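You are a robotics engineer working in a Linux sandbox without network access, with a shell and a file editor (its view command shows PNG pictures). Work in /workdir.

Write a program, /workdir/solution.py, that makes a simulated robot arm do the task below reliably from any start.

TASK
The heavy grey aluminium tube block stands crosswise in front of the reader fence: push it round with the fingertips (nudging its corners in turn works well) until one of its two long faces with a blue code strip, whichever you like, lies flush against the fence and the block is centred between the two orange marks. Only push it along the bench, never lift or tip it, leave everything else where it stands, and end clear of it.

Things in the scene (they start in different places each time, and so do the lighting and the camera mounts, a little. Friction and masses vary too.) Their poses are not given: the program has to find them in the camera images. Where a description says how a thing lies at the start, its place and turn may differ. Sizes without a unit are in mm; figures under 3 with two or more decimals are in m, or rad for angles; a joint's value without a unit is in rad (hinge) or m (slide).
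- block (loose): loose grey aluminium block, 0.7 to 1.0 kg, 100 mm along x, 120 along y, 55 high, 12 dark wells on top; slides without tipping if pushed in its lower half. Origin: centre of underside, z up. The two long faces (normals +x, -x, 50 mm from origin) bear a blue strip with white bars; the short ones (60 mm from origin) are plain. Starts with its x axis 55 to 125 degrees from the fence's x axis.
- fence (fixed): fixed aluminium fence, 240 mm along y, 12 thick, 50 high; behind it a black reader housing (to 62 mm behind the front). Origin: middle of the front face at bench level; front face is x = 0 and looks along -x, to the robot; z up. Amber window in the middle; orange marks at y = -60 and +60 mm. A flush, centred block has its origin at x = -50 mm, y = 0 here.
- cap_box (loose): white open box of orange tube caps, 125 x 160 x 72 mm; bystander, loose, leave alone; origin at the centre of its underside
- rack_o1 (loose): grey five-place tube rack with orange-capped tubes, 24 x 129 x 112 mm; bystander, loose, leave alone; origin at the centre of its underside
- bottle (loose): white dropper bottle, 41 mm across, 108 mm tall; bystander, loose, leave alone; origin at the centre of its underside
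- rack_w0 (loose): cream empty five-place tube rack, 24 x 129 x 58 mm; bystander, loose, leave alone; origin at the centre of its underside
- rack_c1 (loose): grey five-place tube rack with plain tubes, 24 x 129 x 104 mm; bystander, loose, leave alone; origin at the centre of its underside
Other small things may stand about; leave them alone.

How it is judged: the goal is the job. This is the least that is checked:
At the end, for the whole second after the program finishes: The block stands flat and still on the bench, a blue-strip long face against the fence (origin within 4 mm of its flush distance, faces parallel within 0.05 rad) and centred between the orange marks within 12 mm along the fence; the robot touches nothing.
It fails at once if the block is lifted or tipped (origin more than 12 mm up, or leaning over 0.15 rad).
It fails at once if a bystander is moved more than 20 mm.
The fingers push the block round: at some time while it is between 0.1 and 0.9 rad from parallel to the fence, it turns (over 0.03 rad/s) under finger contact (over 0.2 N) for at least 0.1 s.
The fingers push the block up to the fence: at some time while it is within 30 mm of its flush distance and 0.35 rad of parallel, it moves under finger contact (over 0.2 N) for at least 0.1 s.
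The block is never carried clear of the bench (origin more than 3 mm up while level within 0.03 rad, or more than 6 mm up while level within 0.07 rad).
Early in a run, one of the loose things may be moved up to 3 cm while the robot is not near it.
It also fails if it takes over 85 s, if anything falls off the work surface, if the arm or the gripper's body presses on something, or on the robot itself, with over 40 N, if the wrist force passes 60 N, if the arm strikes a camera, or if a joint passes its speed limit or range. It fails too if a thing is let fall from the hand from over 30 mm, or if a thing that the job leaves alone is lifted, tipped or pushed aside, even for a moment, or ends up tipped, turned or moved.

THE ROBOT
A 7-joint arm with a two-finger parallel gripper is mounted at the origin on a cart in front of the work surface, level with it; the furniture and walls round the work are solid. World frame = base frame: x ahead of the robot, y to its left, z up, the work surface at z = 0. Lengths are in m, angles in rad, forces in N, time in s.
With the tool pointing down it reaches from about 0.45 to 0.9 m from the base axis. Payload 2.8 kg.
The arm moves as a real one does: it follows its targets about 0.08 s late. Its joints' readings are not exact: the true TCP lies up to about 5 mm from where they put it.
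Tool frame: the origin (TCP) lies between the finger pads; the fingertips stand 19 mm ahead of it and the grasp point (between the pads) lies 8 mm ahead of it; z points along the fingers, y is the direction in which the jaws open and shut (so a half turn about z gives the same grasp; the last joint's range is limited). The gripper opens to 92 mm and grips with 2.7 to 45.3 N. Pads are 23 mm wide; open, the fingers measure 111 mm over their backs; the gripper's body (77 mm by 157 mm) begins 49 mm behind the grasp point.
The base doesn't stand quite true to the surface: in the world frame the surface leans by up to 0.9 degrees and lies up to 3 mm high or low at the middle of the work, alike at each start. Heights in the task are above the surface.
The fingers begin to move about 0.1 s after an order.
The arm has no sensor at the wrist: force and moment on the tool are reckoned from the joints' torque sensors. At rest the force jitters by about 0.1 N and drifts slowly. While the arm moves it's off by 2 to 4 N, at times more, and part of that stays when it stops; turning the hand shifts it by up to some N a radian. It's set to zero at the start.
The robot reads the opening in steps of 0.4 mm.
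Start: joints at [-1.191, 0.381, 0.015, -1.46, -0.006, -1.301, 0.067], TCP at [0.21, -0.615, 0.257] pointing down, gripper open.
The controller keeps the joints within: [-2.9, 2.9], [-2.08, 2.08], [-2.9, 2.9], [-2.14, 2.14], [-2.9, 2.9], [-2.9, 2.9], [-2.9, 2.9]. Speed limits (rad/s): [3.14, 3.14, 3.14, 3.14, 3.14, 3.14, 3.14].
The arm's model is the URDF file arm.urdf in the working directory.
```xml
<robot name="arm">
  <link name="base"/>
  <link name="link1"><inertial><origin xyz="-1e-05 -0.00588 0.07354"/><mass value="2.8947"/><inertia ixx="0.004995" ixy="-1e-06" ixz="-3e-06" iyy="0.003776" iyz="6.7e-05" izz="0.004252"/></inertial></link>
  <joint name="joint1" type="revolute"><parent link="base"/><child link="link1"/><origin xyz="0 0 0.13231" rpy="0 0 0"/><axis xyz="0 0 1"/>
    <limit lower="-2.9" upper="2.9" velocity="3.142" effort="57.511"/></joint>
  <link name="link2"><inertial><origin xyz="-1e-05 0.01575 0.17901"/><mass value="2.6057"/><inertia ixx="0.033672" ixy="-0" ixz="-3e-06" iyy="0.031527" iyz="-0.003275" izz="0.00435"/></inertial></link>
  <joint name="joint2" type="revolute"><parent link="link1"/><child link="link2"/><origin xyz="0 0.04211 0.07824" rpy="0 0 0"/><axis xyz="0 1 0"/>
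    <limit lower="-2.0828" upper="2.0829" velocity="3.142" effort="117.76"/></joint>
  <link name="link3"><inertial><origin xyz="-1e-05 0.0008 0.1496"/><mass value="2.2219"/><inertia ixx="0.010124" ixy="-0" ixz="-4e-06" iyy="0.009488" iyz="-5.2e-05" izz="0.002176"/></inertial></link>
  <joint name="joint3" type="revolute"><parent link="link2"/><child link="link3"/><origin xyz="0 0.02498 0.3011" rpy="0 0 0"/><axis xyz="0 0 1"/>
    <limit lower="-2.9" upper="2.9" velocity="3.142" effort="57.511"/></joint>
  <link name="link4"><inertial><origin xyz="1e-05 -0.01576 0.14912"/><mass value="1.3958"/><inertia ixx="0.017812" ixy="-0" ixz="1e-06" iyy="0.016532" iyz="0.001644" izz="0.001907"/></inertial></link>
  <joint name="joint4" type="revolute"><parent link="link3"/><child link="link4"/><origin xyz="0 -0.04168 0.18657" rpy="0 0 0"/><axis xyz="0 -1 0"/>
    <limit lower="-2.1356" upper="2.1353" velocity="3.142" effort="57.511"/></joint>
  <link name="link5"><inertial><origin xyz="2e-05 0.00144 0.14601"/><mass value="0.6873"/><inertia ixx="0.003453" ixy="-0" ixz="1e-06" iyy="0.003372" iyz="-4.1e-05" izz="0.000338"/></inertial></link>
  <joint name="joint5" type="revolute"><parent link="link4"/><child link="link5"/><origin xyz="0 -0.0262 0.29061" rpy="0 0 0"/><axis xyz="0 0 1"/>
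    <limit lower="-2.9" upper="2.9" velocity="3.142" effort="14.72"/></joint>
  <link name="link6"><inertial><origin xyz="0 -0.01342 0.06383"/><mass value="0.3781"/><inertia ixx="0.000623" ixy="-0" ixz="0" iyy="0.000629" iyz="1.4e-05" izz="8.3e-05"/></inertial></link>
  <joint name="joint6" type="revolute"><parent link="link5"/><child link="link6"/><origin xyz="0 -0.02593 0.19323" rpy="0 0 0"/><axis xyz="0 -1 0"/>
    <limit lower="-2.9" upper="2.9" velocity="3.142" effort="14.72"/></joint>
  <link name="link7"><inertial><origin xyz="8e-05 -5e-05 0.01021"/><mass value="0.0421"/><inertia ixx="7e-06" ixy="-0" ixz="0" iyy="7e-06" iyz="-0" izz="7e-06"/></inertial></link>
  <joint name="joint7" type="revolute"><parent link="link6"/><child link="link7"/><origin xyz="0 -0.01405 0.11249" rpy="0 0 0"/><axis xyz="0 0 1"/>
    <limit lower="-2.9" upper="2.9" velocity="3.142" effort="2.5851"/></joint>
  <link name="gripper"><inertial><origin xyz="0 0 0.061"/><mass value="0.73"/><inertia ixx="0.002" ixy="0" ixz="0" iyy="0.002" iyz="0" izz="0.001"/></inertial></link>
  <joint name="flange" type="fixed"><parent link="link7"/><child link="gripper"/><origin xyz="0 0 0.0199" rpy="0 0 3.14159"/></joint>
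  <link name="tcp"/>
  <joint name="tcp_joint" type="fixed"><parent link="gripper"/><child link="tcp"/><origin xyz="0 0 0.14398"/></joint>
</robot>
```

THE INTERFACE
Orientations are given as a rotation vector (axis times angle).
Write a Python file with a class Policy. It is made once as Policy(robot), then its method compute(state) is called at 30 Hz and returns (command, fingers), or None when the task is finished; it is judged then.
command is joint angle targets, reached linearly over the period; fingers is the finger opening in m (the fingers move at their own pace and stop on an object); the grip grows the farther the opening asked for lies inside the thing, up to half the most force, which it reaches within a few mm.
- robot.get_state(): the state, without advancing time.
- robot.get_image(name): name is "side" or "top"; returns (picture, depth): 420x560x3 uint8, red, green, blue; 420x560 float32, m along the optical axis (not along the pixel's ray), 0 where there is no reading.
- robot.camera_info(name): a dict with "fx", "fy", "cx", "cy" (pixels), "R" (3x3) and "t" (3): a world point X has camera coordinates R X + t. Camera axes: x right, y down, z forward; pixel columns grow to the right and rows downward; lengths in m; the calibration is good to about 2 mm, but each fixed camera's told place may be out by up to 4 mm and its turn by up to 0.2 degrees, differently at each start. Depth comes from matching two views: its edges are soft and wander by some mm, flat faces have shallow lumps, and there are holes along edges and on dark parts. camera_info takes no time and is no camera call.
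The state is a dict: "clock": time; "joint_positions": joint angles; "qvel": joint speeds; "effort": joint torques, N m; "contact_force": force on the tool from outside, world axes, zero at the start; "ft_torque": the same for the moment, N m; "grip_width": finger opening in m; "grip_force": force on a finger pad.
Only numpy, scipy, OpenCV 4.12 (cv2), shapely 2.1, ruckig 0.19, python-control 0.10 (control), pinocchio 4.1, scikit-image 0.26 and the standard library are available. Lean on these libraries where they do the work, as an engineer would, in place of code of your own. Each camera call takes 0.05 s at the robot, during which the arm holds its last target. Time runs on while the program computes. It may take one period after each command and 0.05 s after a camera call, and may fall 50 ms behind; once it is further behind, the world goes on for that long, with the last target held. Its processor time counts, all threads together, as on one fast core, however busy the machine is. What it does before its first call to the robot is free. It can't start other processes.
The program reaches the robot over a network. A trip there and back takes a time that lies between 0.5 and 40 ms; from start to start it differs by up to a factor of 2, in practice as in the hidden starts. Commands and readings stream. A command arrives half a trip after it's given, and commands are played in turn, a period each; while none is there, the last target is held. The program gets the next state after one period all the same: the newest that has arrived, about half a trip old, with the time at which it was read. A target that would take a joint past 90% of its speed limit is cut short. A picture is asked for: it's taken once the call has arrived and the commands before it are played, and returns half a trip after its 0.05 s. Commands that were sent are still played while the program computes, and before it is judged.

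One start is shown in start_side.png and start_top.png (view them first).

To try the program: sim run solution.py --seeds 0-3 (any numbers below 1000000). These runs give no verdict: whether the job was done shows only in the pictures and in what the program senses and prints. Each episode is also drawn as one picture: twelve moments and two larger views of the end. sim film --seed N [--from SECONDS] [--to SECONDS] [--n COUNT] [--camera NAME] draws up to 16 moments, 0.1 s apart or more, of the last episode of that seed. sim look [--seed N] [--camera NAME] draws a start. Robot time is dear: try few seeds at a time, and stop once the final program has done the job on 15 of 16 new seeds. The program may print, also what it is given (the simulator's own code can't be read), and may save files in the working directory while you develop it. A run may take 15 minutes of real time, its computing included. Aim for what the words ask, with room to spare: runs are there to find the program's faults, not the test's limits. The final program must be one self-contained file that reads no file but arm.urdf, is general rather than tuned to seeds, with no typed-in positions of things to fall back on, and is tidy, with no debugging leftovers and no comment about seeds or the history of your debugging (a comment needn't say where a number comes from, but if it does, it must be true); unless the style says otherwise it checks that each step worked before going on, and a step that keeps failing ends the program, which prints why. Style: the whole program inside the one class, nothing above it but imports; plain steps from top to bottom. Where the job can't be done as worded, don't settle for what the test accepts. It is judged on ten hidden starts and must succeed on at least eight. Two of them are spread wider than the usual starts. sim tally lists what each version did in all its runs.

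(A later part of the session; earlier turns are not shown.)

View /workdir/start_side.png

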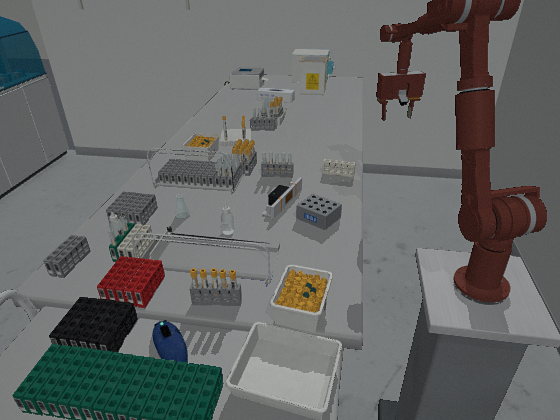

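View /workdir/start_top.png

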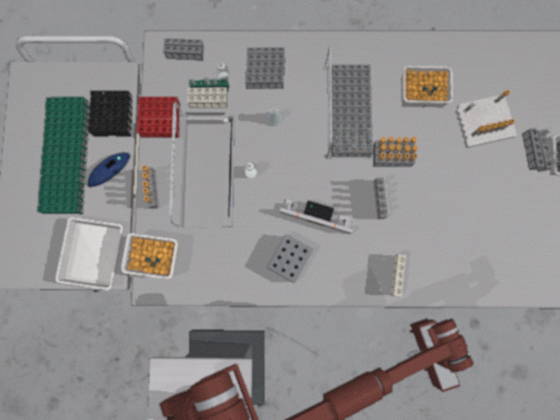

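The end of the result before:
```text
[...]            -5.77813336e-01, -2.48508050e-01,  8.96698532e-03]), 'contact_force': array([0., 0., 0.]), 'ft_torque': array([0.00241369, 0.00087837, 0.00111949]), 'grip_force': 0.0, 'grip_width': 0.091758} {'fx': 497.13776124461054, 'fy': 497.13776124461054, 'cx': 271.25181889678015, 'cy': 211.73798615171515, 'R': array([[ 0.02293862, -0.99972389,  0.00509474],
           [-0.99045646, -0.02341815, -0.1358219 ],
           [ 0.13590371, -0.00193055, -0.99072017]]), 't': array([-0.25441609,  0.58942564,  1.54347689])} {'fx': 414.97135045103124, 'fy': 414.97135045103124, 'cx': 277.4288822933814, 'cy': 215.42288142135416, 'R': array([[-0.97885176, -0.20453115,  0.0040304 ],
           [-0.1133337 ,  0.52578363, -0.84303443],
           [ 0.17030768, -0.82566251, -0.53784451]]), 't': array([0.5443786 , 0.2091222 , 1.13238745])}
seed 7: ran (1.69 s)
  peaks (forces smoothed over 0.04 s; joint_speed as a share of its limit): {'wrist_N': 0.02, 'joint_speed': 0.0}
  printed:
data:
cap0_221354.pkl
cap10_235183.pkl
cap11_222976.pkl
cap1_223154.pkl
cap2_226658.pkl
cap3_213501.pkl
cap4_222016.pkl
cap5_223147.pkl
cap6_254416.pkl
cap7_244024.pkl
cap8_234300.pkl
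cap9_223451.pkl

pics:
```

```bash
cd /workdir; cat > ortho.py <<'E'
import numpy as np, pickle, glob, cv2
files=sorted(glob.glob('data/cap*.pkl'),key=lambda f:int(f.split('cap')[1].split('_')[0]))
def cloud(dep,c):
    v,u=np.mgrid[:420,:560]
    P=np.stack([(u-c['cx'])/c['fx']*dep,(v-c['cy'])/c['fy']*dep,dep],-1)
    return (P-c['t'])@c['R']
def proj(X,c):
    P=X@c['R'].T+c['t']
    return np.stack([P[...,0]/P[...,2]*c['fx']+c['cx'],P[...,1]/P[...,2]*c['fy']+c['cy']],-1)
if __name__=='__main__':
    T=[];H=[];S=[]
    for f in files:
        d=pickle.load(open(f,'rb'))
        x,y=np.meshgrid(np.linspace(1.0,0.3,420),np.linspace(.35,-.45,480),indexing='ij')
        uv=proj(np.stack([x,y,0*x+.05],-1),d['top_info']).astype('f4')
        T.append(cv2.remap(d['top'][0][0],uv[...,0],uv[...,1],cv2.INTER_CUBIC)[...,::-1])
        z=cloud(d['top'][0][1],d['top_info'])[...,2]; z[d['top'][0][1]==0]=-1
        h=cv2.remap(z.astype('f4'),uv[...,0],uv[...,1],cv2.INTER_NEAREST)
        hh=cv2.applyColorMap(np.clip((h+.02)/.12*255,0,255).astype('u1'),cv2.COLORMAP_JET); hh[h<-.9]=0
        H.append(hh)
        S.append(cv2.resize(d['side'][0][0][150:255,240:360,::-1],None,fx=4,fy=4,interpolation=cv2.INTER_CUBIC))
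    for n,L in (('T',T),('H',H),('S',S)):
        cv2.imwrite('pics/%s.png'%n,np.vstack([np.hstack(L[i:i+4]) for i in (0,4,8)]))
    for n in('top','side'): print(-d[n+'_info']['R'].T@d[n+'_info']['t'])
E
python ortho.py
```

View /workdir/pics/T.png

View /workdir/pics/H.png

View /workdir/pics/S.png

```text
[ 0.36753303 -0.22426944  1.60695949]
[0.37914838 0.92282029 0.76813939]
```

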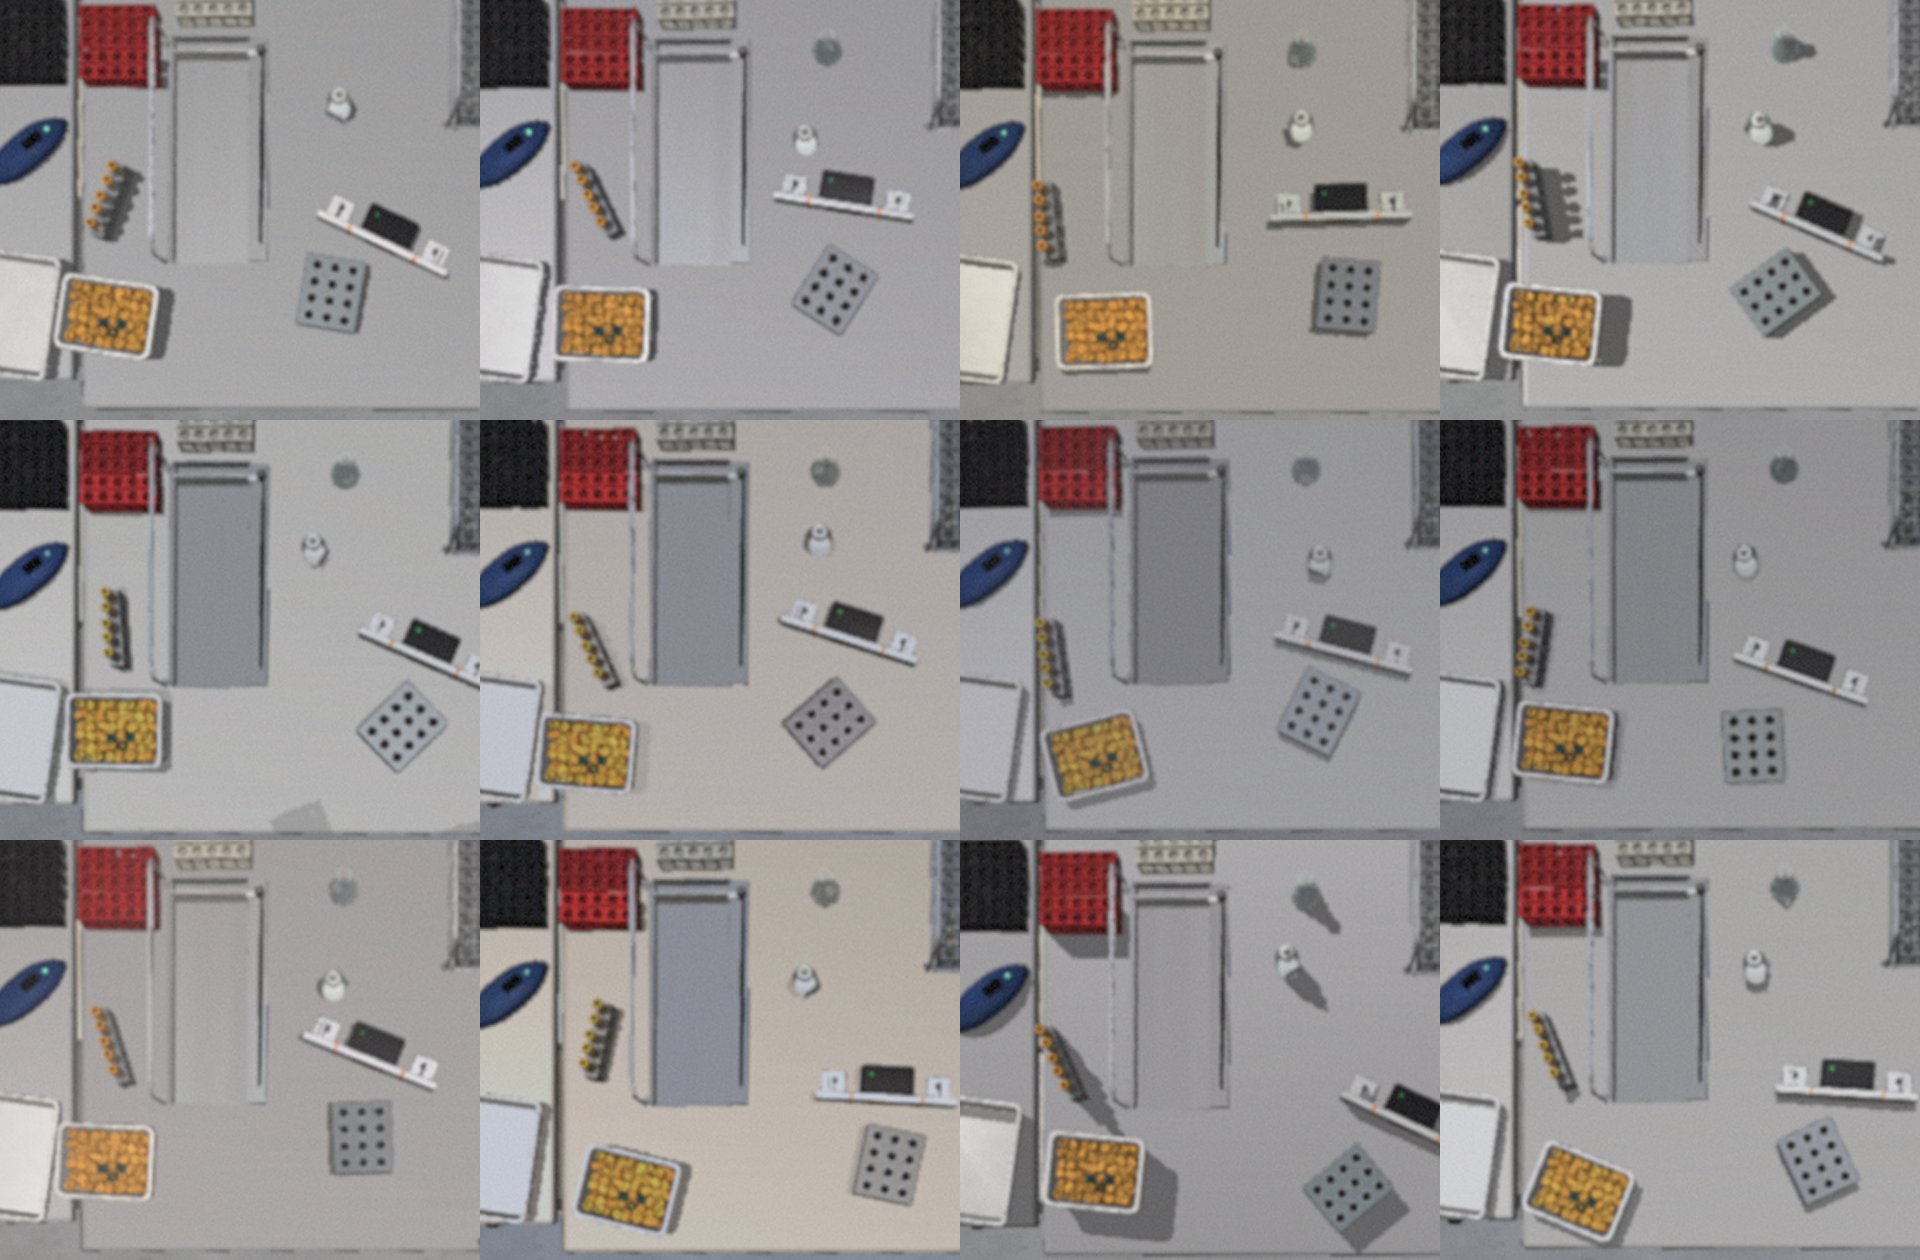

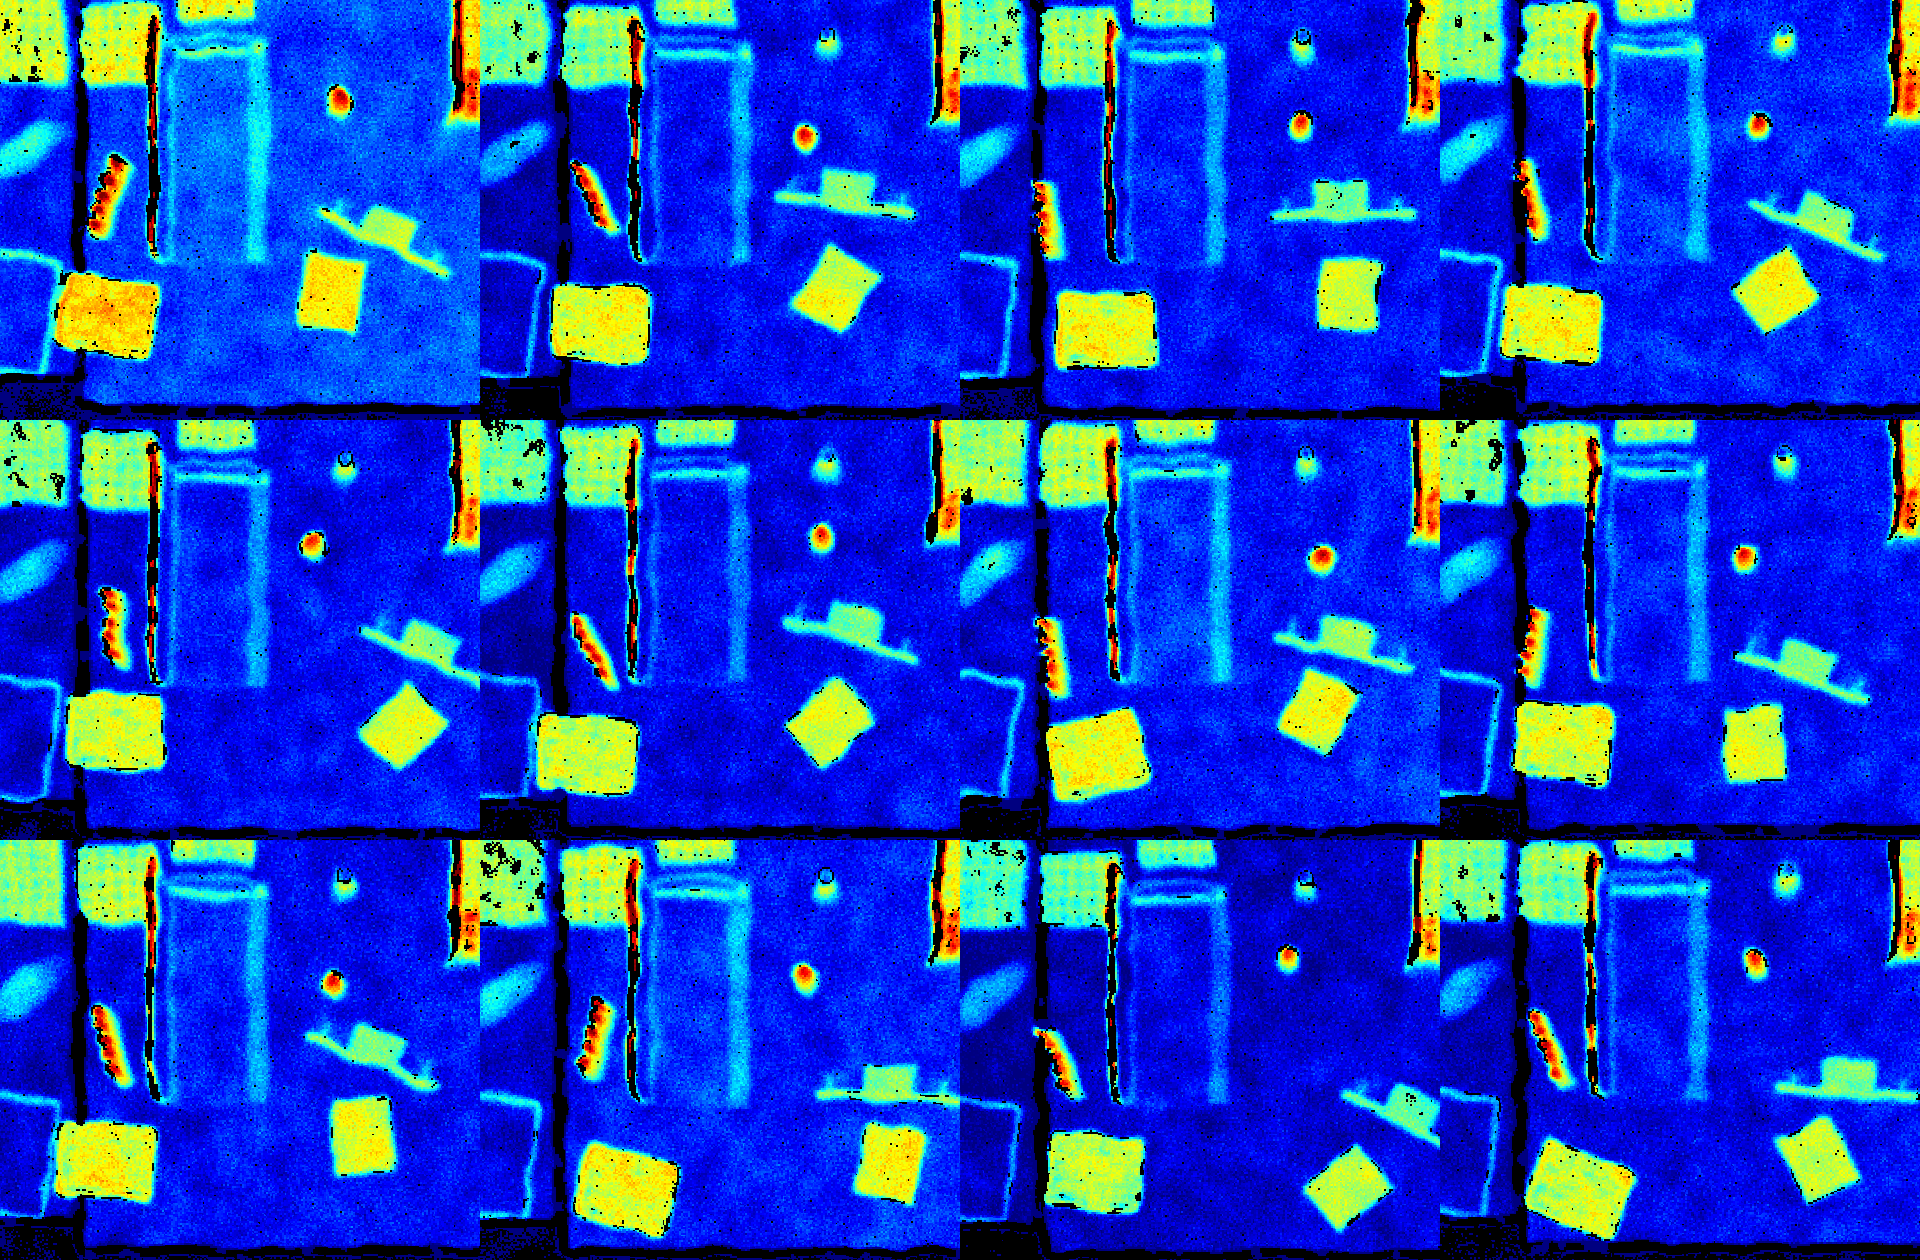

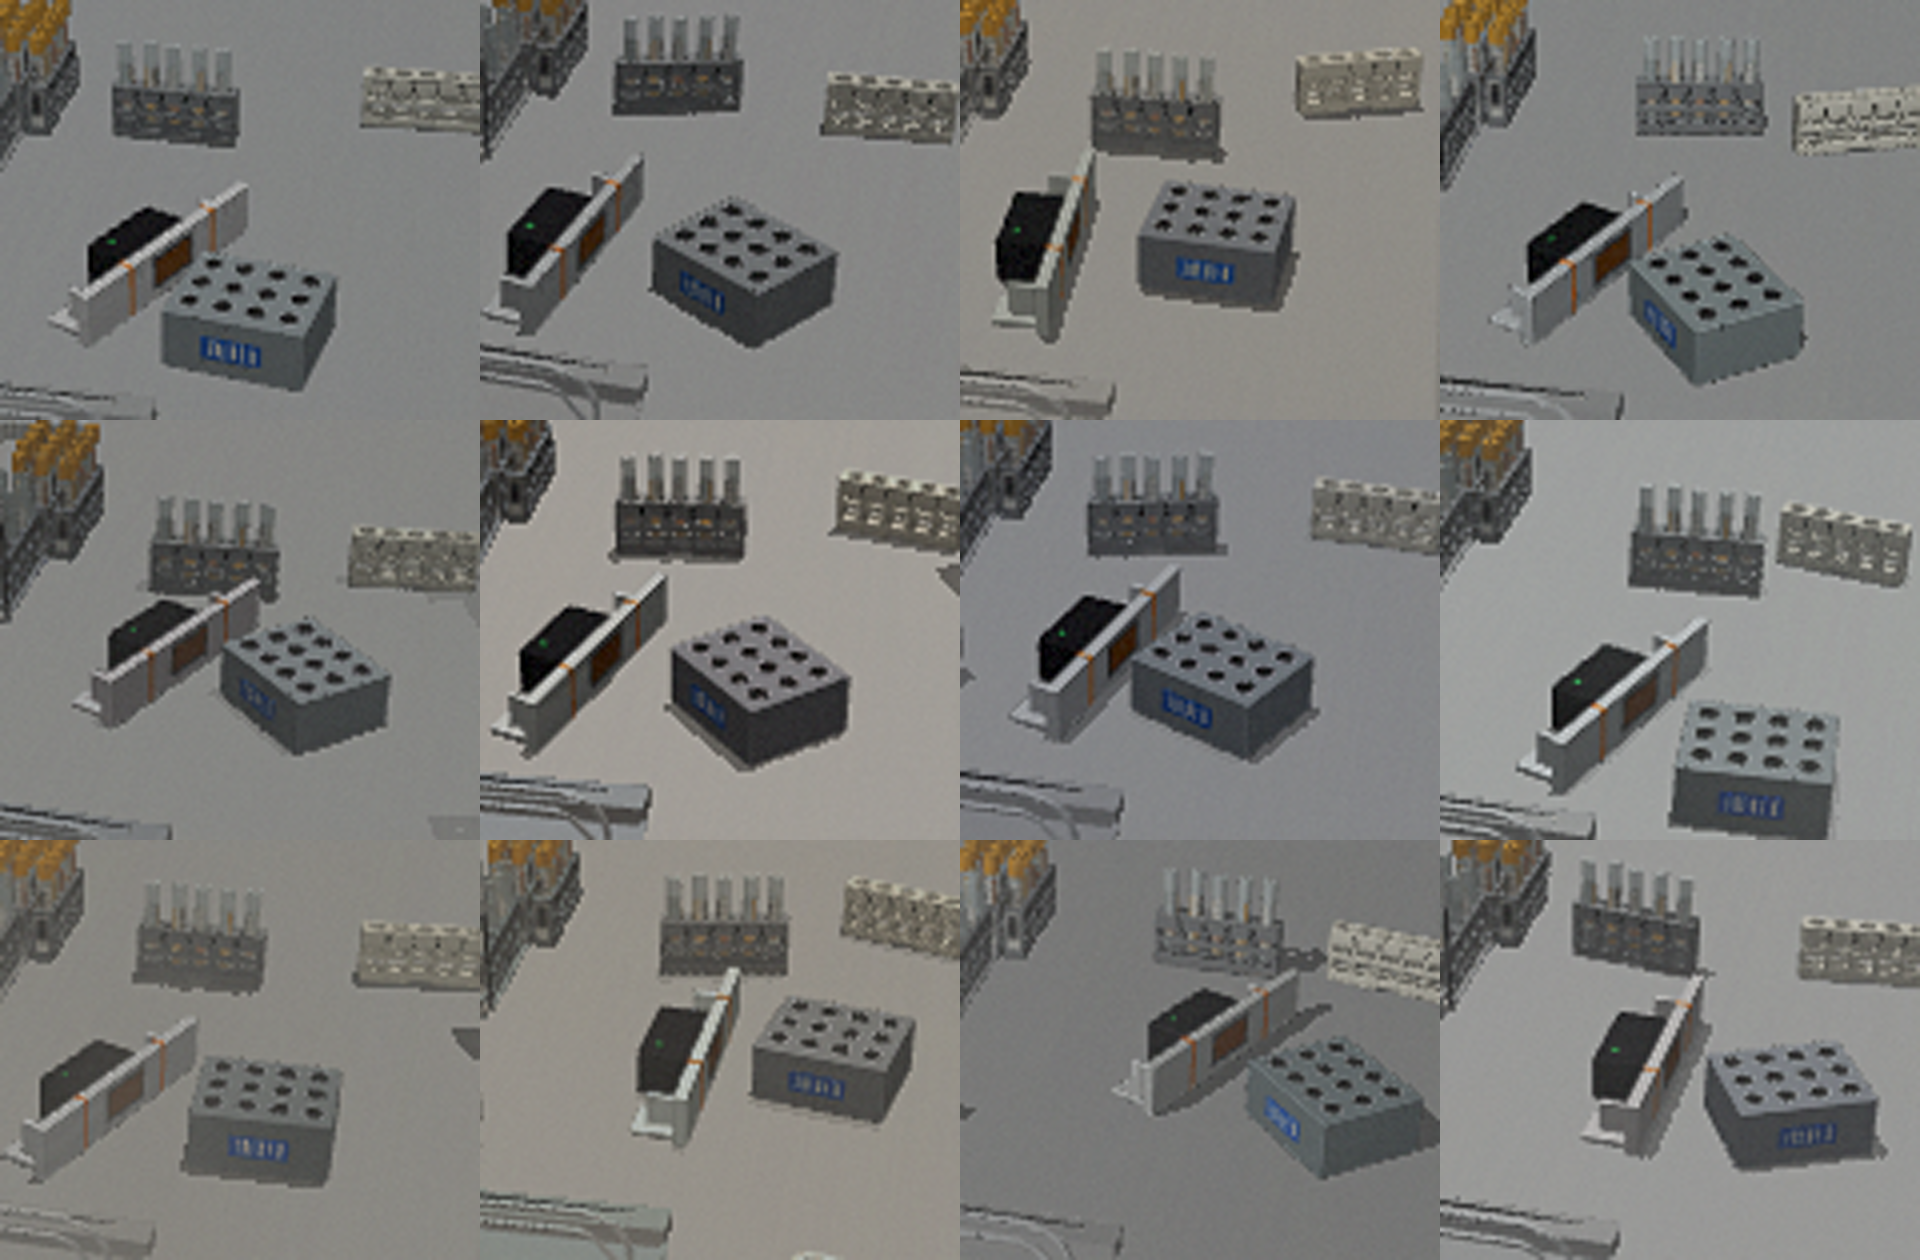

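```bash
cd /workdir; cat > a1.py <<'E'
from ortho import *
from scipy import ndimage as ni
L=[]
for f in files:
    d=pickle.load(open(f,'rb'))
    out=[]
    for n in('top','side'):
      for k in (0,1):
        P=cloud(d[n][k][1],d[n+'_info']); m=(d[n][k][1]>0)&(P[...,0]>.35)&(P[...,0]<.8)&(P[...,1]<.1)&(P[...,1]>-.6)&(abs(P[...,2])<.02)
        Q=P[m]; A=np.c_[Q[:,:2]-[.5,-.25],np.ones(len(Q))]; w=np.ones(len(Q),bool)
        for _ in range(4):
            c=np.linalg.lstsq(A[w],Q[w,2],rcond=None)[0]; r=Q[:,2]-A@c; w=abs(r)<.005
        out.append(np.round(c*1000,1))
    print(f,*out,r[w].std().round(4))
    x,y=np.meshgrid(np.linspace(.75,0.38,555),np.linspace(-.08,-.5,630),indexing='ij')
    uv=proj(np.stack([x,y,0*x+.05],-1),d['top_info']).astype('f4')
    im=np.mean([a[0] for a in d['top']],0).astype('u1')
    L.append(cv2.remap(im,uv[...,0],uv[...,1],cv2.INTER_CUBIC)[...,::-1])
cv2.imwrite('pics/T.png',np.vstack([np.hstack(L[i:i+3]) for i in (0,6,9)]))
E
python a1.py
```

View /workdir/pics/T.png

```text
data/cap0_221354.pkl [ 1.8 -1.7  4.7] [ 2.9 -2.6  4.6] [ 0.9  0.5 -6.4] [ 1.8 -1.4 -6.5] 0.0025
data/cap1_223154.pkl [ 2.1 -5.7 -3.3] [ 4.5 -6.3 -3.5] [ 4.8 -5.9  3.4] [ 4.8 -6.4  3.4] 0.0023
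data/cap2_226658.pkl [ 2.2 -0.1 -3.3] [ 3.3 -0.5 -3.2] [ 4.3 -4.5  0.1] [ 2.9 -3.9  0.1] 0.0024
data/cap3_213501.pkl [ 1.5  0.2 -1.1] [ 5.3  2.3 -1.3] [ 8.3  1.2 -6.1] [ 9.1  1.7 -6.2] 0.0024
data/cap4_222016.pkl [ 4.2 -2.4 -3.9] [ 3.5 -2.6 -3.9] [-3.4 -5.  -5.4] [ 0.8 -4.  -5.7] 0.0024
data/cap5_223147.pkl [ 4.6 -2.2 -6.1] [ 1.8 -1.8 -5.8] [ 5.2 -3.2 -4.4] [ 4.4 -2.3 -4.5] 0.0024
data/cap6_254416.pkl [ 3.3 -6.5 -1.3] [ 4.2 -4.9 -1.3] [ 5.  -5.5  1.1] [ 4.6 -2.8  1. ] 0.0025
data/cap7_244024.pkl [ 3.9  0.1 -4.6] [ 4.9 -0.1 -4.7] [-0.1 -3.7 -0.6] [ 0.4 -0.6 -1.2] 0.0025
data/cap8_234300.pkl [ 3.9  2.  -4.3] [ 3.9  1.5 -3.8] [ 3.1 -0.7 -2. ] [ 2.8 -0.5 -2.5] 0.0024
data/cap9_223451.pkl [ 2.5 -2.5 -1.4] [ 3.6 -4.1 -1.2] [-1.6 -3.8  5.4] [-1.4 -6.3  5.3] 0.0024
data/cap10_235183.pkl [ 1.7 -3.1 -9.1] [ 0.5 -2.3 -8.9] [ 6.4 -0.6 -1.5] [ 2.4 -0.6 -1.5] 0.0023
data/cap11_222976.pkl [ 1.3 -4.5 -5.6] [ 1.7 -2.8 -5.9] [ 0.1 -1.8 -8.3] [-1.9 -2.7 -8.1] 0.0025
```

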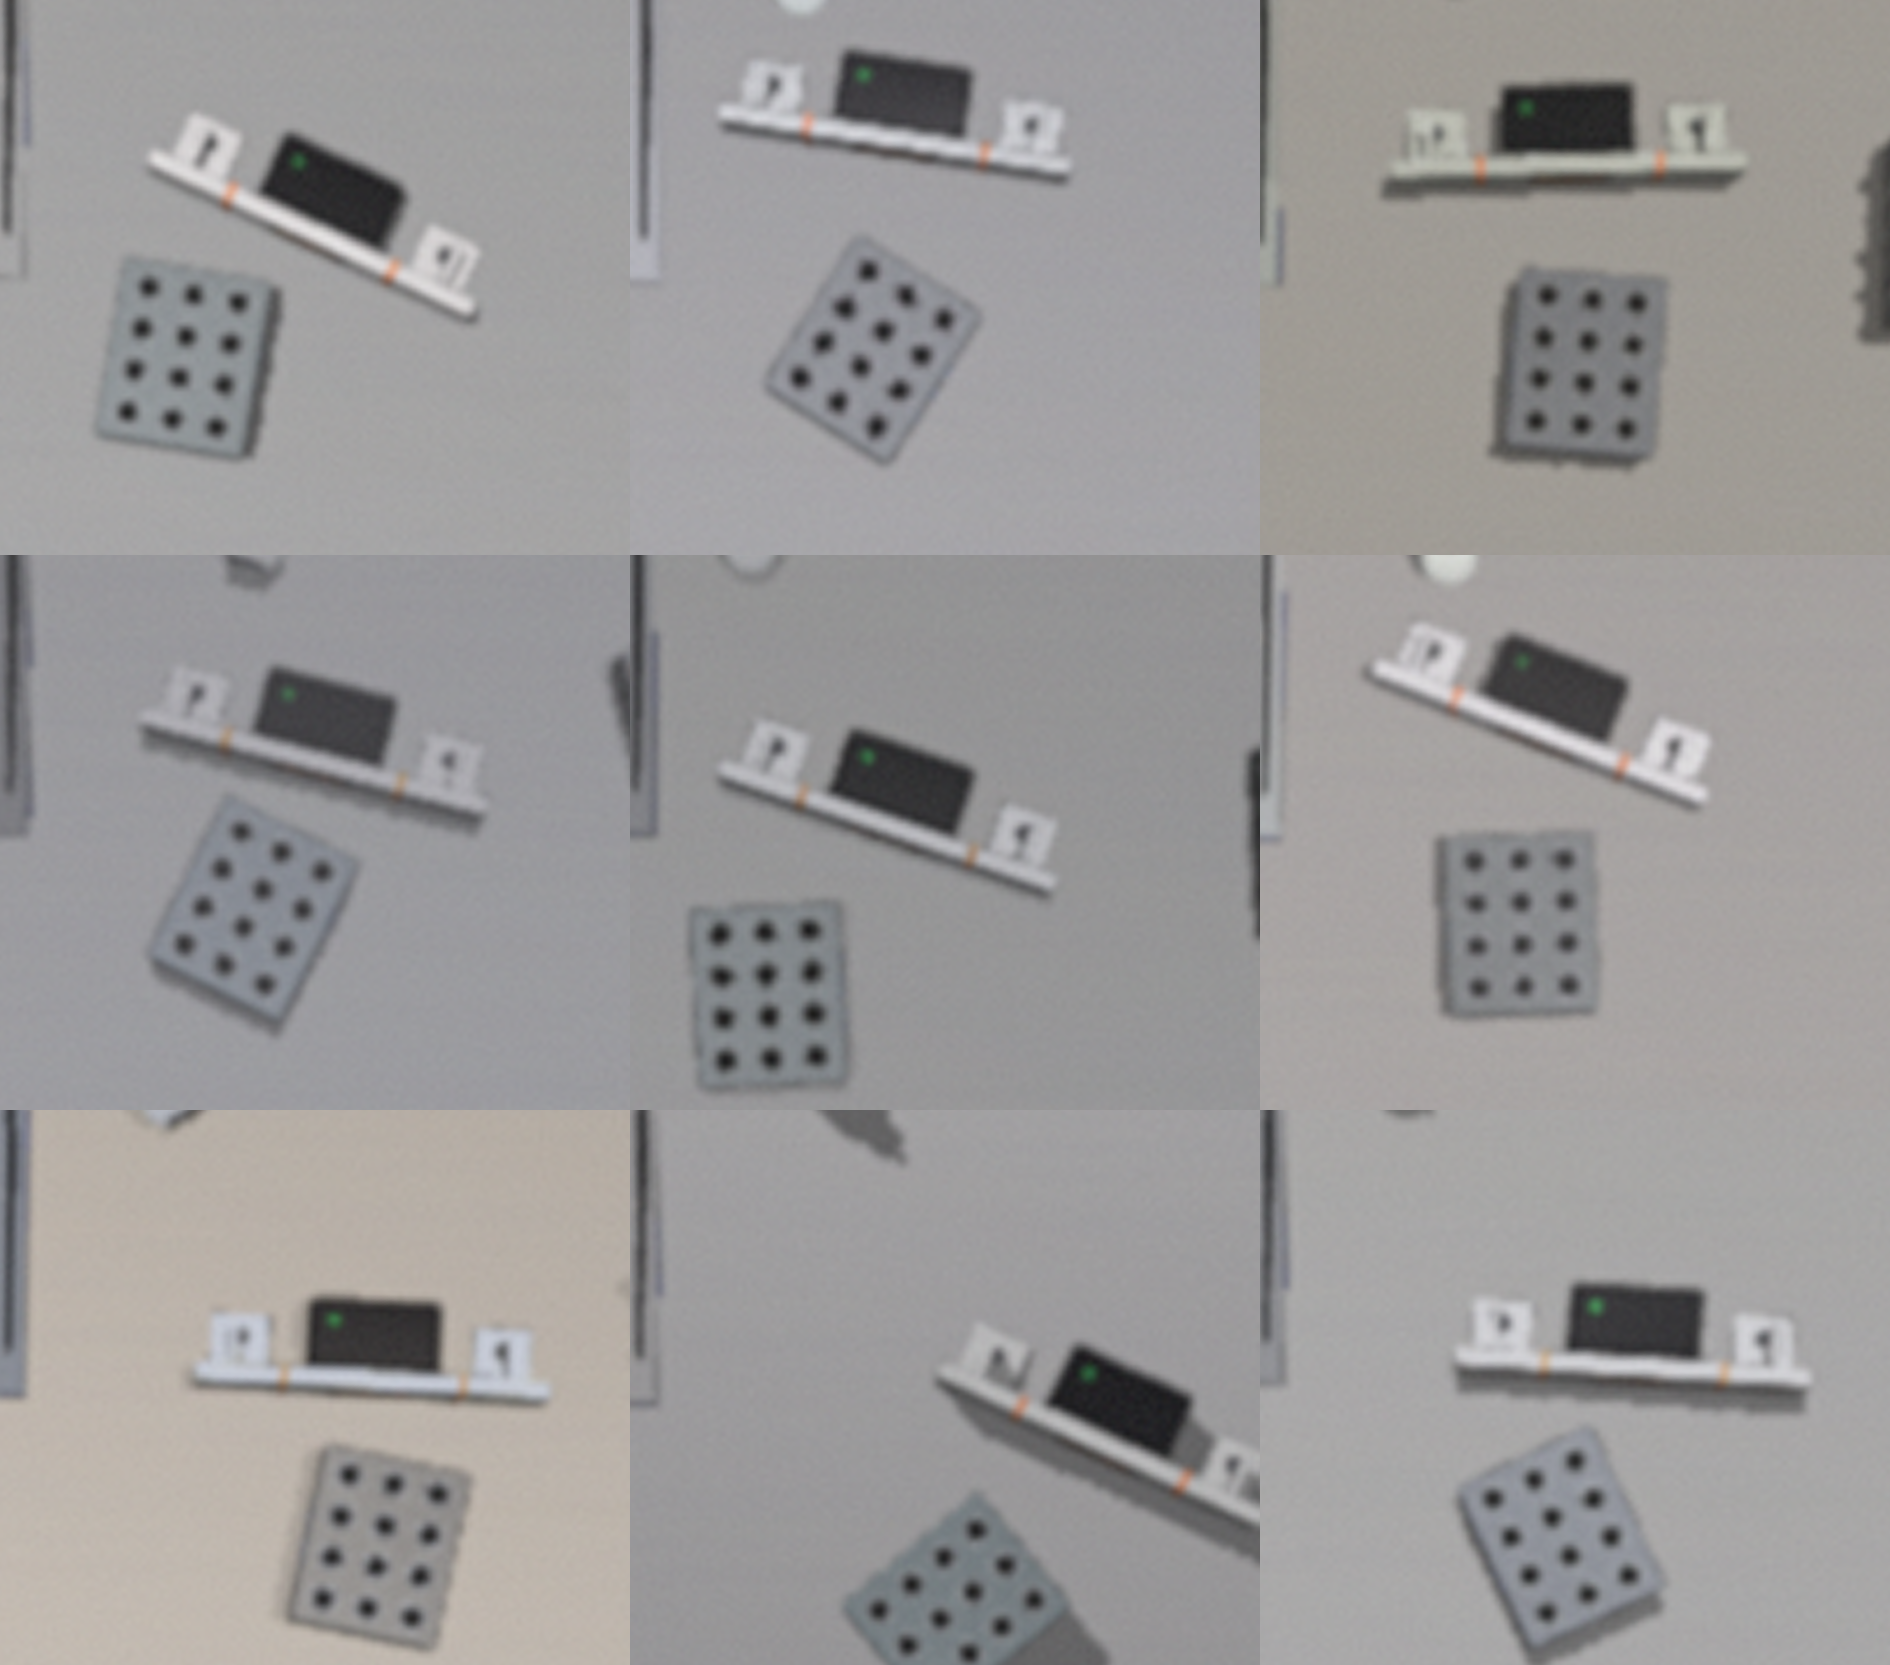

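```bash
cd /workdir; cat > base.py <<'E'
import cv2
import numpy as np
import pinocchio as pin
from scipy import ndimage, spatial


class Base:
    DT = 1 / 30
    BLOCK_HEIGHT = 0.055
    FENCE_HEIGHT = 0.050
    WELLS = np.array([(x, y) for x in (-0.030, 0, 0.030) for y in (-0.042, -0.014, 0.014, 0.042)])
    PIXEL = 0.002
    def __init__(self, robot):
        cv2.setNumThreads(1)
        self.robot = robot
        self.model = pin.buildModelFromUrdf("/workdir/arm.urdf")
        self.data = self.model.createData()
        self.tcp = self.model.getFrameId("tcp")
        self.steps = self.run()
        self.opening=0.092
    def compute(self, state):
        self.state = state
        return next(self.steps, None)

    @staticmethod
    def place(pose, points):
        c, s = np.cos(pose[2]), np.sin(pose[2])
        return np.asarray(points) @ np.array([[c, s], [-s, c]]) + pose[:2]

    def cloud(self, camera, depth):
        c = self.robot.camera_info(camera)
        v, u = np.nonzero(depth)
        rays = np.stack([(u - c["cx"]) / c["fx"], (v - c["cy"]) / c["fy"], np.ones(len(u))], 1)
        return (rays * depth[v, u, None] - c["t"]) @ np.asarray(c["R"])

    def fit_bench(self, p):
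        r = np.hypot(p[:, 0], p[:, 1])
        p = p[(r > 0.4) & (r < 0.9) & (abs(p[:, 2]) < 0.02)][::4]
        a = np.c_[p[:, :2], np.ones(len(p))]
        plane = np.array([0, 0, np.median(p[:, 2])])
        for band in (0.008, 0.005, 0.005):
            near = abs(p[:, 2] - a @ plane) < band
            plane = np.linalg.lstsq(a[near], p[near, 2], rcond=None)[0]
        return plane

    def rectify(self, camera, picture, frame, size, height, pixel):
        """plan view, index [i,j] <-> frame (x,y)"""
        c = self.robot.camera_info(camera)
        shape = np.round(np.array(size) / pixel).astype(int) + 1
        corner = -(shape - 1) / 2 * pixel
        xy = self.place(frame, corner + pixel * np.array([[0, 0], [0, 1], [1, 0]]))
        world = np.c_[xy, xy @ self.bench[:2] + self.bench[2] + height]
        o, dj, di = world @ np.asarray(c["R"]).T + c["t"]
        k = np.array([[c["fx"], 0, c["cx"]], [0, c["fy"], c["cy"]], [0, 0, 1]])
        view = cv2.warpPerspective(picture.astype(np.float32), k @ np.c_[dj - o, di - o, o], (shape[1], shape[0]),
                                   flags=cv2.INTER_CUBIC | cv2.WARP_INVERSE_MAP, borderMode=cv2.BORDER_REPLICATE)
        return view, corner

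    def spots(self, strength, threshold):
        labels, n = ndimage.label(strength > threshold)
        if n == 0: return np.zeros((0,2)), np.zeros(0)
        i, j = np.nonzero(labels)
        k, w = labels[i, j] - 1, strength[i, j] - threshold
        centres = np.c_[np.bincount(k, w * i), np.bincount(k, w * j)] / np.bincount(k, w)[:, None]
        return centres, np.bincount(k)

    def find_block(self, camera, picture, centre, size):
        view, corner = self.rectify(camera, picture, [*centre, 0], size, self.BLOCK_HEIGHT, self.PIXEL)
        grey = cv2.GaussianBlur(view.mean(2), (0, 0), 1.0)
        around = cv2.morphologyEx(grey, cv2.MORPH_CLOSE, cv2.getStructuringElement(cv2.MORPH_ELLIPSE, (13, 13)))
        spots, area = self.spots(1 - grey / np.maximum(around, 20), 0.3)
        spots = spots[(area > 12) & (area < 130)] * self.PIXEL + corner + centre
        if len(spots) < 12: return None
        tree = spatial.cKDTree(spots)
        pairs = tree.query_pairs(0.034, output_type='ndarray')
        best=None
        for a, b in spots[pairs]:
            d = b - a
            pose = np.array([*(a + b) / 2, np.arctan2(d[1], d[0]) + np.pi / 2])
            miss, index = tree.query(self.place(pose, self.WELLS))
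            if miss.max() > 0.012: continue
            seen = spots[index]
            cov = self.WELLS.T @ (seen - seen.mean(0))
            pose = np.array([*seen.mean(0), np.arctan2(cov[0, 1] - cov[1, 0], np.trace(cov))])
            rms=np.sqrt(np.mean(np.sum((self.place(pose, self.WELLS) - seen)**2,1)))
            if best is None or rms<best[0]: best=(rms,pose,seen)
        self.dbg=best
        return None if best is None or best[0]>.003 else best[1]

    def find_fence(self, picture, block):
        view, corner = self.rectify("top", picture, [*block[:2], 0], (0.6, 0.6), self.FENCE_HEIGHT, self.PIXEL)
        warm = cv2.GaussianBlur((view[..., 0] - view[..., 2]) / (view.mean(2) + 20), (0, 0), 0.8)
        warm = cv2.morphologyEx(warm, cv2.MORPH_TOPHAT, np.ones((11, 11), np.uint8))
        marks, area = self.spots(warm, 0.15)
        marks = marks[(area>3)&(area<100)] * self.PIXEL + corner + block[:2]
        out=[]
        for a in marks:
            for b in marks:
                d=a-b
                if abs(np.hypot(*d)-.12)>.008: continue
                pose=np.array([*(a+b)/2,np.arctan2(-d[0],d[1])])
                if np.cos(pose[2]-np.arctan2(pose[1],pose[0]))<0: continue
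                pose[:2]=self.place(pose,[-.005,0])
                v,_=self.rectify("top",picture,pose,(.14,.24),self.FENCE_HEIGHT,.001)
                g=v.mean(2)
                ratio=np.percentile(g[92:124,85:156],90)/np.percentile(g[74:79,10:-10].mean(0),20)
                out.append((ratio,pose,np.hypot(*d),g))
        if not out: return None
        ratio,pose,dist,g=min(out,key=lambda o:o[0])
        self.dbg=(ratio,dist,len(out),pose.copy())
        # rear edge of bar
        strip=g[72:95,84:157]
        fall=np.maximum(-np.diff(strip,axis=0),0)**2
        x=(fall*(np.arange(len(fall))[:,None]+2.5)).sum(0)/fall.sum(0)*.001
        slope,x0=np.polyfit(np.arange(-36,37)*.001,x,1)
        prof=g[90:105].mean(0); e=np.diff(prof); yy=np.arange(240)-119.5
        l=np.maximum(-e[65:85],0)**2; r=np.maximum(e[155:175],0)**2
        self.dbg+=((l@yy[65:85])/l.sum(),(r@yy[155:175])/r.sum(),x0,slope)
        return np.array([*self.place(pose,[x0-.012,0]),pose[2]-slope])
E
cat > a2.py <<'E'
from ortho import *
from base import Base
import time
np.set_printoptions(precision=4,suppress=True,linewidth=200)
class R:
    def camera_info(s,n): return d[n+'_info']
class B(Base):
    def run(s): yield
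for f in files:
    d=pickle.load(open(f,'rb')); b=B(R())
    for k in (0,1):
        t=time.time()
        b.bench=b.fit_bench(b.cloud('top',d['top'][k][1]))
        p=b.find_block('top',d['top'][k][0],np.array([.6,0]),(.7,1.6)); r1=b.dbg[0]
        q=b.dbg[2]-p[:2]; c,s=np.cos(p[2]),np.sin(p[2]); q=q@np.array([[c,-s],[s,c]]); sc=(q*b.WELLS).sum(0)/(b.WELLS**2).sum(0)
        p2=b.find_block('side',d['side'][k][0],p[:2],(.26,.26)); r2=b.dbg and b.dbg[0]
        fe=b.find_fence(d['top'][k][0],p)
        c,s=np.cos(fe[2]),np.sin(fe[2]); rel=(p[:2]-fe[:2])@np.array([[c,-s],[s,c]])
        print(p,'%.4f'%r1,sc,p2 if p2 is None else p2-p,r2 and round(r2,4),'F',fe,rel,'%.0f'%np.degrees((p[2]-fe[2])%np.pi),np.array([x for x in b.dbg if np.isscalar(x)]),'%.2f'%(time.time()-t))
E
python a2.py
```

```text
[ 0.5111 -0.2018  1.3992] 0.0002 [0.9985 0.9979] [-0.0061  0.0179  0.0106] 0.0008 F [ 0.5906 -0.2853 -0.441 ] [-0.1075  0.0415] 105 [  0.2187   0.1193   1.     -48.2158  42.915    0.0137  -0.007 ] 0.08
[ 0.5111 -0.2018  1.3997] 0.0002 [0.9983 0.9985] [-0.0061  0.0178  0.009 ] 0.0008 F [ 0.5906 -0.2853 -0.4428] [-0.1076  0.0413] 106 [  0.2224   0.1194   1.     -48.2171  42.9705   0.0138  -0.0044] 0.06
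[ 0.5171 -0.2415  1.0047] 0.0004 [1.0017 1.0032] [ 0.001  -0.0099 -0.0027] 0.0007 F [ 0.6528 -0.2565 -0.1581] [-0.1364 -0.0065] 67 [  0.3553   0.1203   1.     -44.4334  44.2986   0.0129  -0.0075] 0.07
[ 0.5171 -0.2415  1.0044] 0.0003 [1.001  1.0028] [ 0.0009 -0.0096 -0.0013] 0.0006 F [ 0.6527 -0.2565 -0.1579] [-0.1363 -0.0065] 67 [  0.3532   0.1203   1.     -44.4083  44.3675   0.0128  -0.0049] 0.06
[ 0.5083 -0.2978  1.4829] 0.0003 [1.0001 0.9985] [ 0.0022 -0.0151  0.0071] 0.0006 F [ 0.6366 -0.2871  0.0081] [-0.1284 -0.0097] 84 [  0.2588   0.1203   1.     -43.0498  49.3199   0.0152   0.0131] 0.06
[ 0.5083 -0.2978  1.482 ] 0.0003 [1.0002 0.9987] [ 0.0022 -0.015   0.0102] 0.0006 F [ 0.6366 -0.287   0.0073] [-0.1283 -0.0099] 84 [  0.2608   0.1203   1.     -42.982   49.6564   0.0152   0.0129] 0.06
[ 0.5135 -0.2094  0.6306] 0.0002 [1.004  1.0027] [0.0012 0.0089 0.0026] 0.0005 F [ 0.6118 -0.2766 -0.4043] [-0.1168  0.0232] 59 [  0.2458   0.1203   1.     -45.1043  42.8845   0.0135   0.0085] 0.06
[ 0.5135 -0.2094  0.6312] 0.0002 [1.0041 1.0026] [0.0012 0.0084 0.003 ] 0.0004 F [ 0.6118 -0.2766 -0.4038] [-0.1168  0.0232] 59 [  0.2484   0.1202   1.     -45.2795  42.9829   0.0134   0.007 ] 0.06
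[ 0.4882 -0.3216  0.7681] 0.0002 [0.9999 0.9982] [ 0.0069 -0.0027  0.0087] 0.0005 F [ 0.5997 -0.3571 -0.4123] [-0.1164 -0.0122] 68 [  0.2666   0.1196   3.     -44.2013  43.9317   0.0138   0.0109] 0.07
[ 0.4882 -0.3216  0.7682] 0.0002 [0.9998 0.9985] [ 0.0069 -0.0025  0.008 ] 0.0005 F [ 0.5997 -0.3571 -0.4105] [-0.1164 -0.0119] 68 [  0.2657   0.1197   3.     -44.3     43.7525   0.0136   0.011 ] 0.07
[ 0.4959 -0.2333  0.7142] 0.0002 [1.0025 1.0023] [ 0.0016 -0.0105  0.0044] 0.0006 F [ 0.6311 -0.2646 -0.3123] [-0.1382 -0.0118] 59 [  0.3185   0.1202   1.     -45.1406  46.494    0.013    0.0211] 0.06
[ 0.4959 -0.2333  0.7143] 0.0002 [1.0028 1.002 ] [ 0.0016 -0.0104  0.0026] 0.0006 F [ 0.6311 -0.2646 -0.3128] [-0.1383 -0.0118] 59 [  0.3272   0.1201   1.     -45.501   46.3344   0.0129   0.0319] 0.06
[ 0.514  -0.2487  1.1045] 0.0003 [0.9992 1.002 ] [-0.0015  0.0003 -0.0039] 0.0005 F [ 0.6081 -0.2877 -0.2587] [-0.101   0.0137] 78 [  0.4259   0.1203   1.     -44.7875  44.0784   0.0143   0.0052] 0.06
[ 0.514  -0.2487  1.1046] 0.0002 [0.9985 1.0017] [-0.0015  0.0001 -0.0028] 0.0005 F [ 0.6081 -0.2877 -0.2565] [-0.1009  0.0139] 78 [  0.4321   0.1202   1.     -44.99    44.134    0.0144   0.005 ] 0.06
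[ 0.4562 -0.1718  1.6213] 0.0003 [1.0038 1.0059] [-0.0007 -0.009   0.0029] 0.0006 F [ 0.5654 -0.2498 -0.3383] [-0.1289  0.0374] 112 [  0.3071   0.1203   1.     -45.0304  44.3286   0.0136   0.0055] 0.06
[ 0.4562 -0.1718  1.6216] 0.0003 [1.0039 1.0062] [-0.0007 -0.0091  0.0027] 0.0006 F [ 0.5654 -0.2498 -0.3361] [-0.1289  0.0377] 112 [  0.3065   0.1205   1.     -45.1127  44.1419   0.0139   0.0055] 0.06
[ 0.5042 -0.2545  1.6042] 0.0003 [1.0017 1.0045] [ 0.0001 -0.0028  0.0036] 0.0006 F [ 0.629  -0.2645 -0.3762] [-0.1198 -0.0366] 113 [  0.3136   0.1205   1.     -44.4845  46.6762   0.0122  -0.0147] 0.06
[ 0.5041 -0.2545  1.6038] 0.0003 [1.0007 1.0023] [ 0.0002 -0.0027  0.0049] 0.0007 F [ 0.629  -0.2646 -0.3789] [-0.1198 -0.0368] 114 [  0.3128   0.1205   1.     -44.5313  46.9309   0.0121  -0.0115] 0.05
[ 0.4586 -0.3336  1.3607] 0.0002 [1.0046 1.0014] [ 0.0004 -0.016   0.0054] 0.0008 F [ 0.5651 -0.329  -0.0738] [-0.1058 -0.0124] 82 [  0.3033   0.1201   1.     -43.6668  45.6303   0.0145   0.0233] 0.06
[ 0.4586 -0.3336  1.3603] 0.0002 [1.0049 1.0024] [ 0.0004 -0.0156  0.0065] 0.0007 F [ 0.565  -0.329  -0.0748] [-0.1058 -0.0126] 82 [  0.2979   0.12     1.     -43.6397  45.6568   0.0143   0.0225] 0.06
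[ 0.4196 -0.2981  0.6906] 0.0004 [1.008  1.0066] [ 0.0144 -0.0186  0.0064] 0.0007 F [ 0.5245 -0.3943 -0.438 ] [-0.1358  0.0426] 65 [  0.2238   0.1204   1.     -43.7883  44.8585   0.0144   0.0104] 0.06
[ 0.4195 -0.2981  0.691 ] 0.0003 [1.007  1.0058] [ 0.0144 -0.018   0.0046] 0.0007 F [ 0.5245 -0.3943 -0.4364] [-0.1358  0.0428] 65 [  0.2283   0.1203   1.     -44.2701  44.8401   0.0144   0.0106] 0.06
[ 0.4652 -0.2808  2.0076] 0.0003 [1.0045 1.0049] [-0.0023  0.002   0.0133] 0.0006 F [ 0.5747 -0.3296 -0.0681] [-0.1126  0.0413] 119 [  0.3516   0.1204   1.     -43.2476  46.0237   0.0163   0.009 ] 0.06
[ 0.4652 -0.2808  2.0075] 0.0003 [1.0039 1.0044] [-0.0023  0.0023  0.0139] 0.0006 F [ 0.5747 -0.3297 -0.0671] [-0.1125  0.0415] 119 [  0.3439   0.1203   1.     -43.1392  46.1878   0.0161   0.0072] 0.06
```

```bash
cd /workdir; cat >> base.py <<'E'

    def tool_frame(self, hand):
        x, y, z, yaw = hand
        rot = pin.rpy.rpyToMatrix(0, 0, yaw) @ np.diag([1.0, -1, -1])
        return pin.SE3(rot, np.array([x, y, z]))

    def hand_at(self, q):
        pin.framesForwardKinematics(self.model, self.data, np.asarray(q))
        f = self.data.oMf[self.tcp]
        return np.array([*f.translation, np.arctan2(f.rotation[1, 0], f.rotation[0, 0])])

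    def solve(self, hand, q):
        goal = self.tool_frame(hand)
        q = q.copy()
        for _ in range(20):
            jac = pin.computeFrameJacobian(self.model, self.data, q, self.tcp, pin.LOCAL)
            pin.framesForwardKinematics(self.model, self.data, q)
            err = pin.log6(self.data.oMf[self.tcp].actInv(goal)).vector
            if abs(err).max() < 1e-6: break
            free=[0,1,3,4,5,6]
            step=np.linalg.solve(jac[:,free],err)
            q[free] += step/max(1,abs(step).max()/.5)
        return q

    def send(self, hand):
        self.hand=np.array(hand,float)
        self.q=self.solve(hand,self.q)
        return self.q.copy(), self.opening

    def move(self, goal, T):
        a=self.hand.copy(); n=int(T*30)
        for i in range(1,n+1):
            u=i/n; s=u*u*(3-2*u)
            yield self.send(a+(np.array(goal)-a)*s)

    def wait(self,T):
        for _ in range(int(T*30)): yield self.q.copy(), self.opening
E
cat > k.py <<'E'
from base import *
np.set_printoptions(precision=3,suppress=True,linewidth=200)
class B(Base):
    def run(s): yield
b=B(None); q=np.array([-1.191, 0.381, 0.015, -1.46, -0.006, -1.301, 0.067]); print(b.hand_at(q))
for r in (.43,.44,.45,.46,.47,.5,.6,.7):
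  for z in (.035,.15):
    print(r,z,b.solve([r*np.cos(-.5),r*np.sin(-.5),z,b.hand_at(q)[3]+.6],q))
E
python k.py
```

```text
[ 0.209 -0.615  0.257 -1.242]
0.43 0.035 [-0.419  0.244  0.015 -2.205 -0.006 -0.693  0.243]
0.43 0.15 [-0.42   0.054  0.015 -2.112 -0.001 -0.976  0.238]
0.44 0.035 [-0.421  0.26   0.015 -2.182 -0.006 -0.7    0.241]
0.44 0.15 [-0.422  0.074  0.015 -2.09  -0.001 -0.978  0.237]
0.45 0.035 [-0.423  0.276  0.015 -2.159 -0.006 -0.706  0.239]
0.45 0.15 [-0.424  0.093  0.015 -2.069 -0.002 -0.98   0.235]
0.46 0.035 [-0.425  0.292  0.015 -2.136 -0.007 -0.713  0.237]
0.46 0.15 [-0.425  0.112  0.015 -2.047 -0.002 -0.982  0.233]
0.47 0.035 [-0.426  0.308  0.015 -2.113 -0.007 -0.72   0.236]
0.47 0.15 [-0.427  0.132  0.015 -2.025 -0.002 -0.985  0.232]
0.5 0.035 [-0.431  0.355  0.015 -2.043 -0.008 -0.744  0.231]
0.5 0.15 [-0.432  0.188  0.015 -1.958 -0.003 -0.996  0.227]
0.6 0.035 [-0.444  0.51   0.015 -1.795 -0.01  -0.837  0.218]
0.6 0.15 [-0.444  0.37   0.015 -1.716 -0.006 -1.056  0.216]
0.7 0.035 [-0.452  0.671  0.015 -1.517 -0.011 -0.953  0.209]
0.7 0.15 [-0.452  0.554  0.015 -1.44  -0.009 -1.148  0.207]
```

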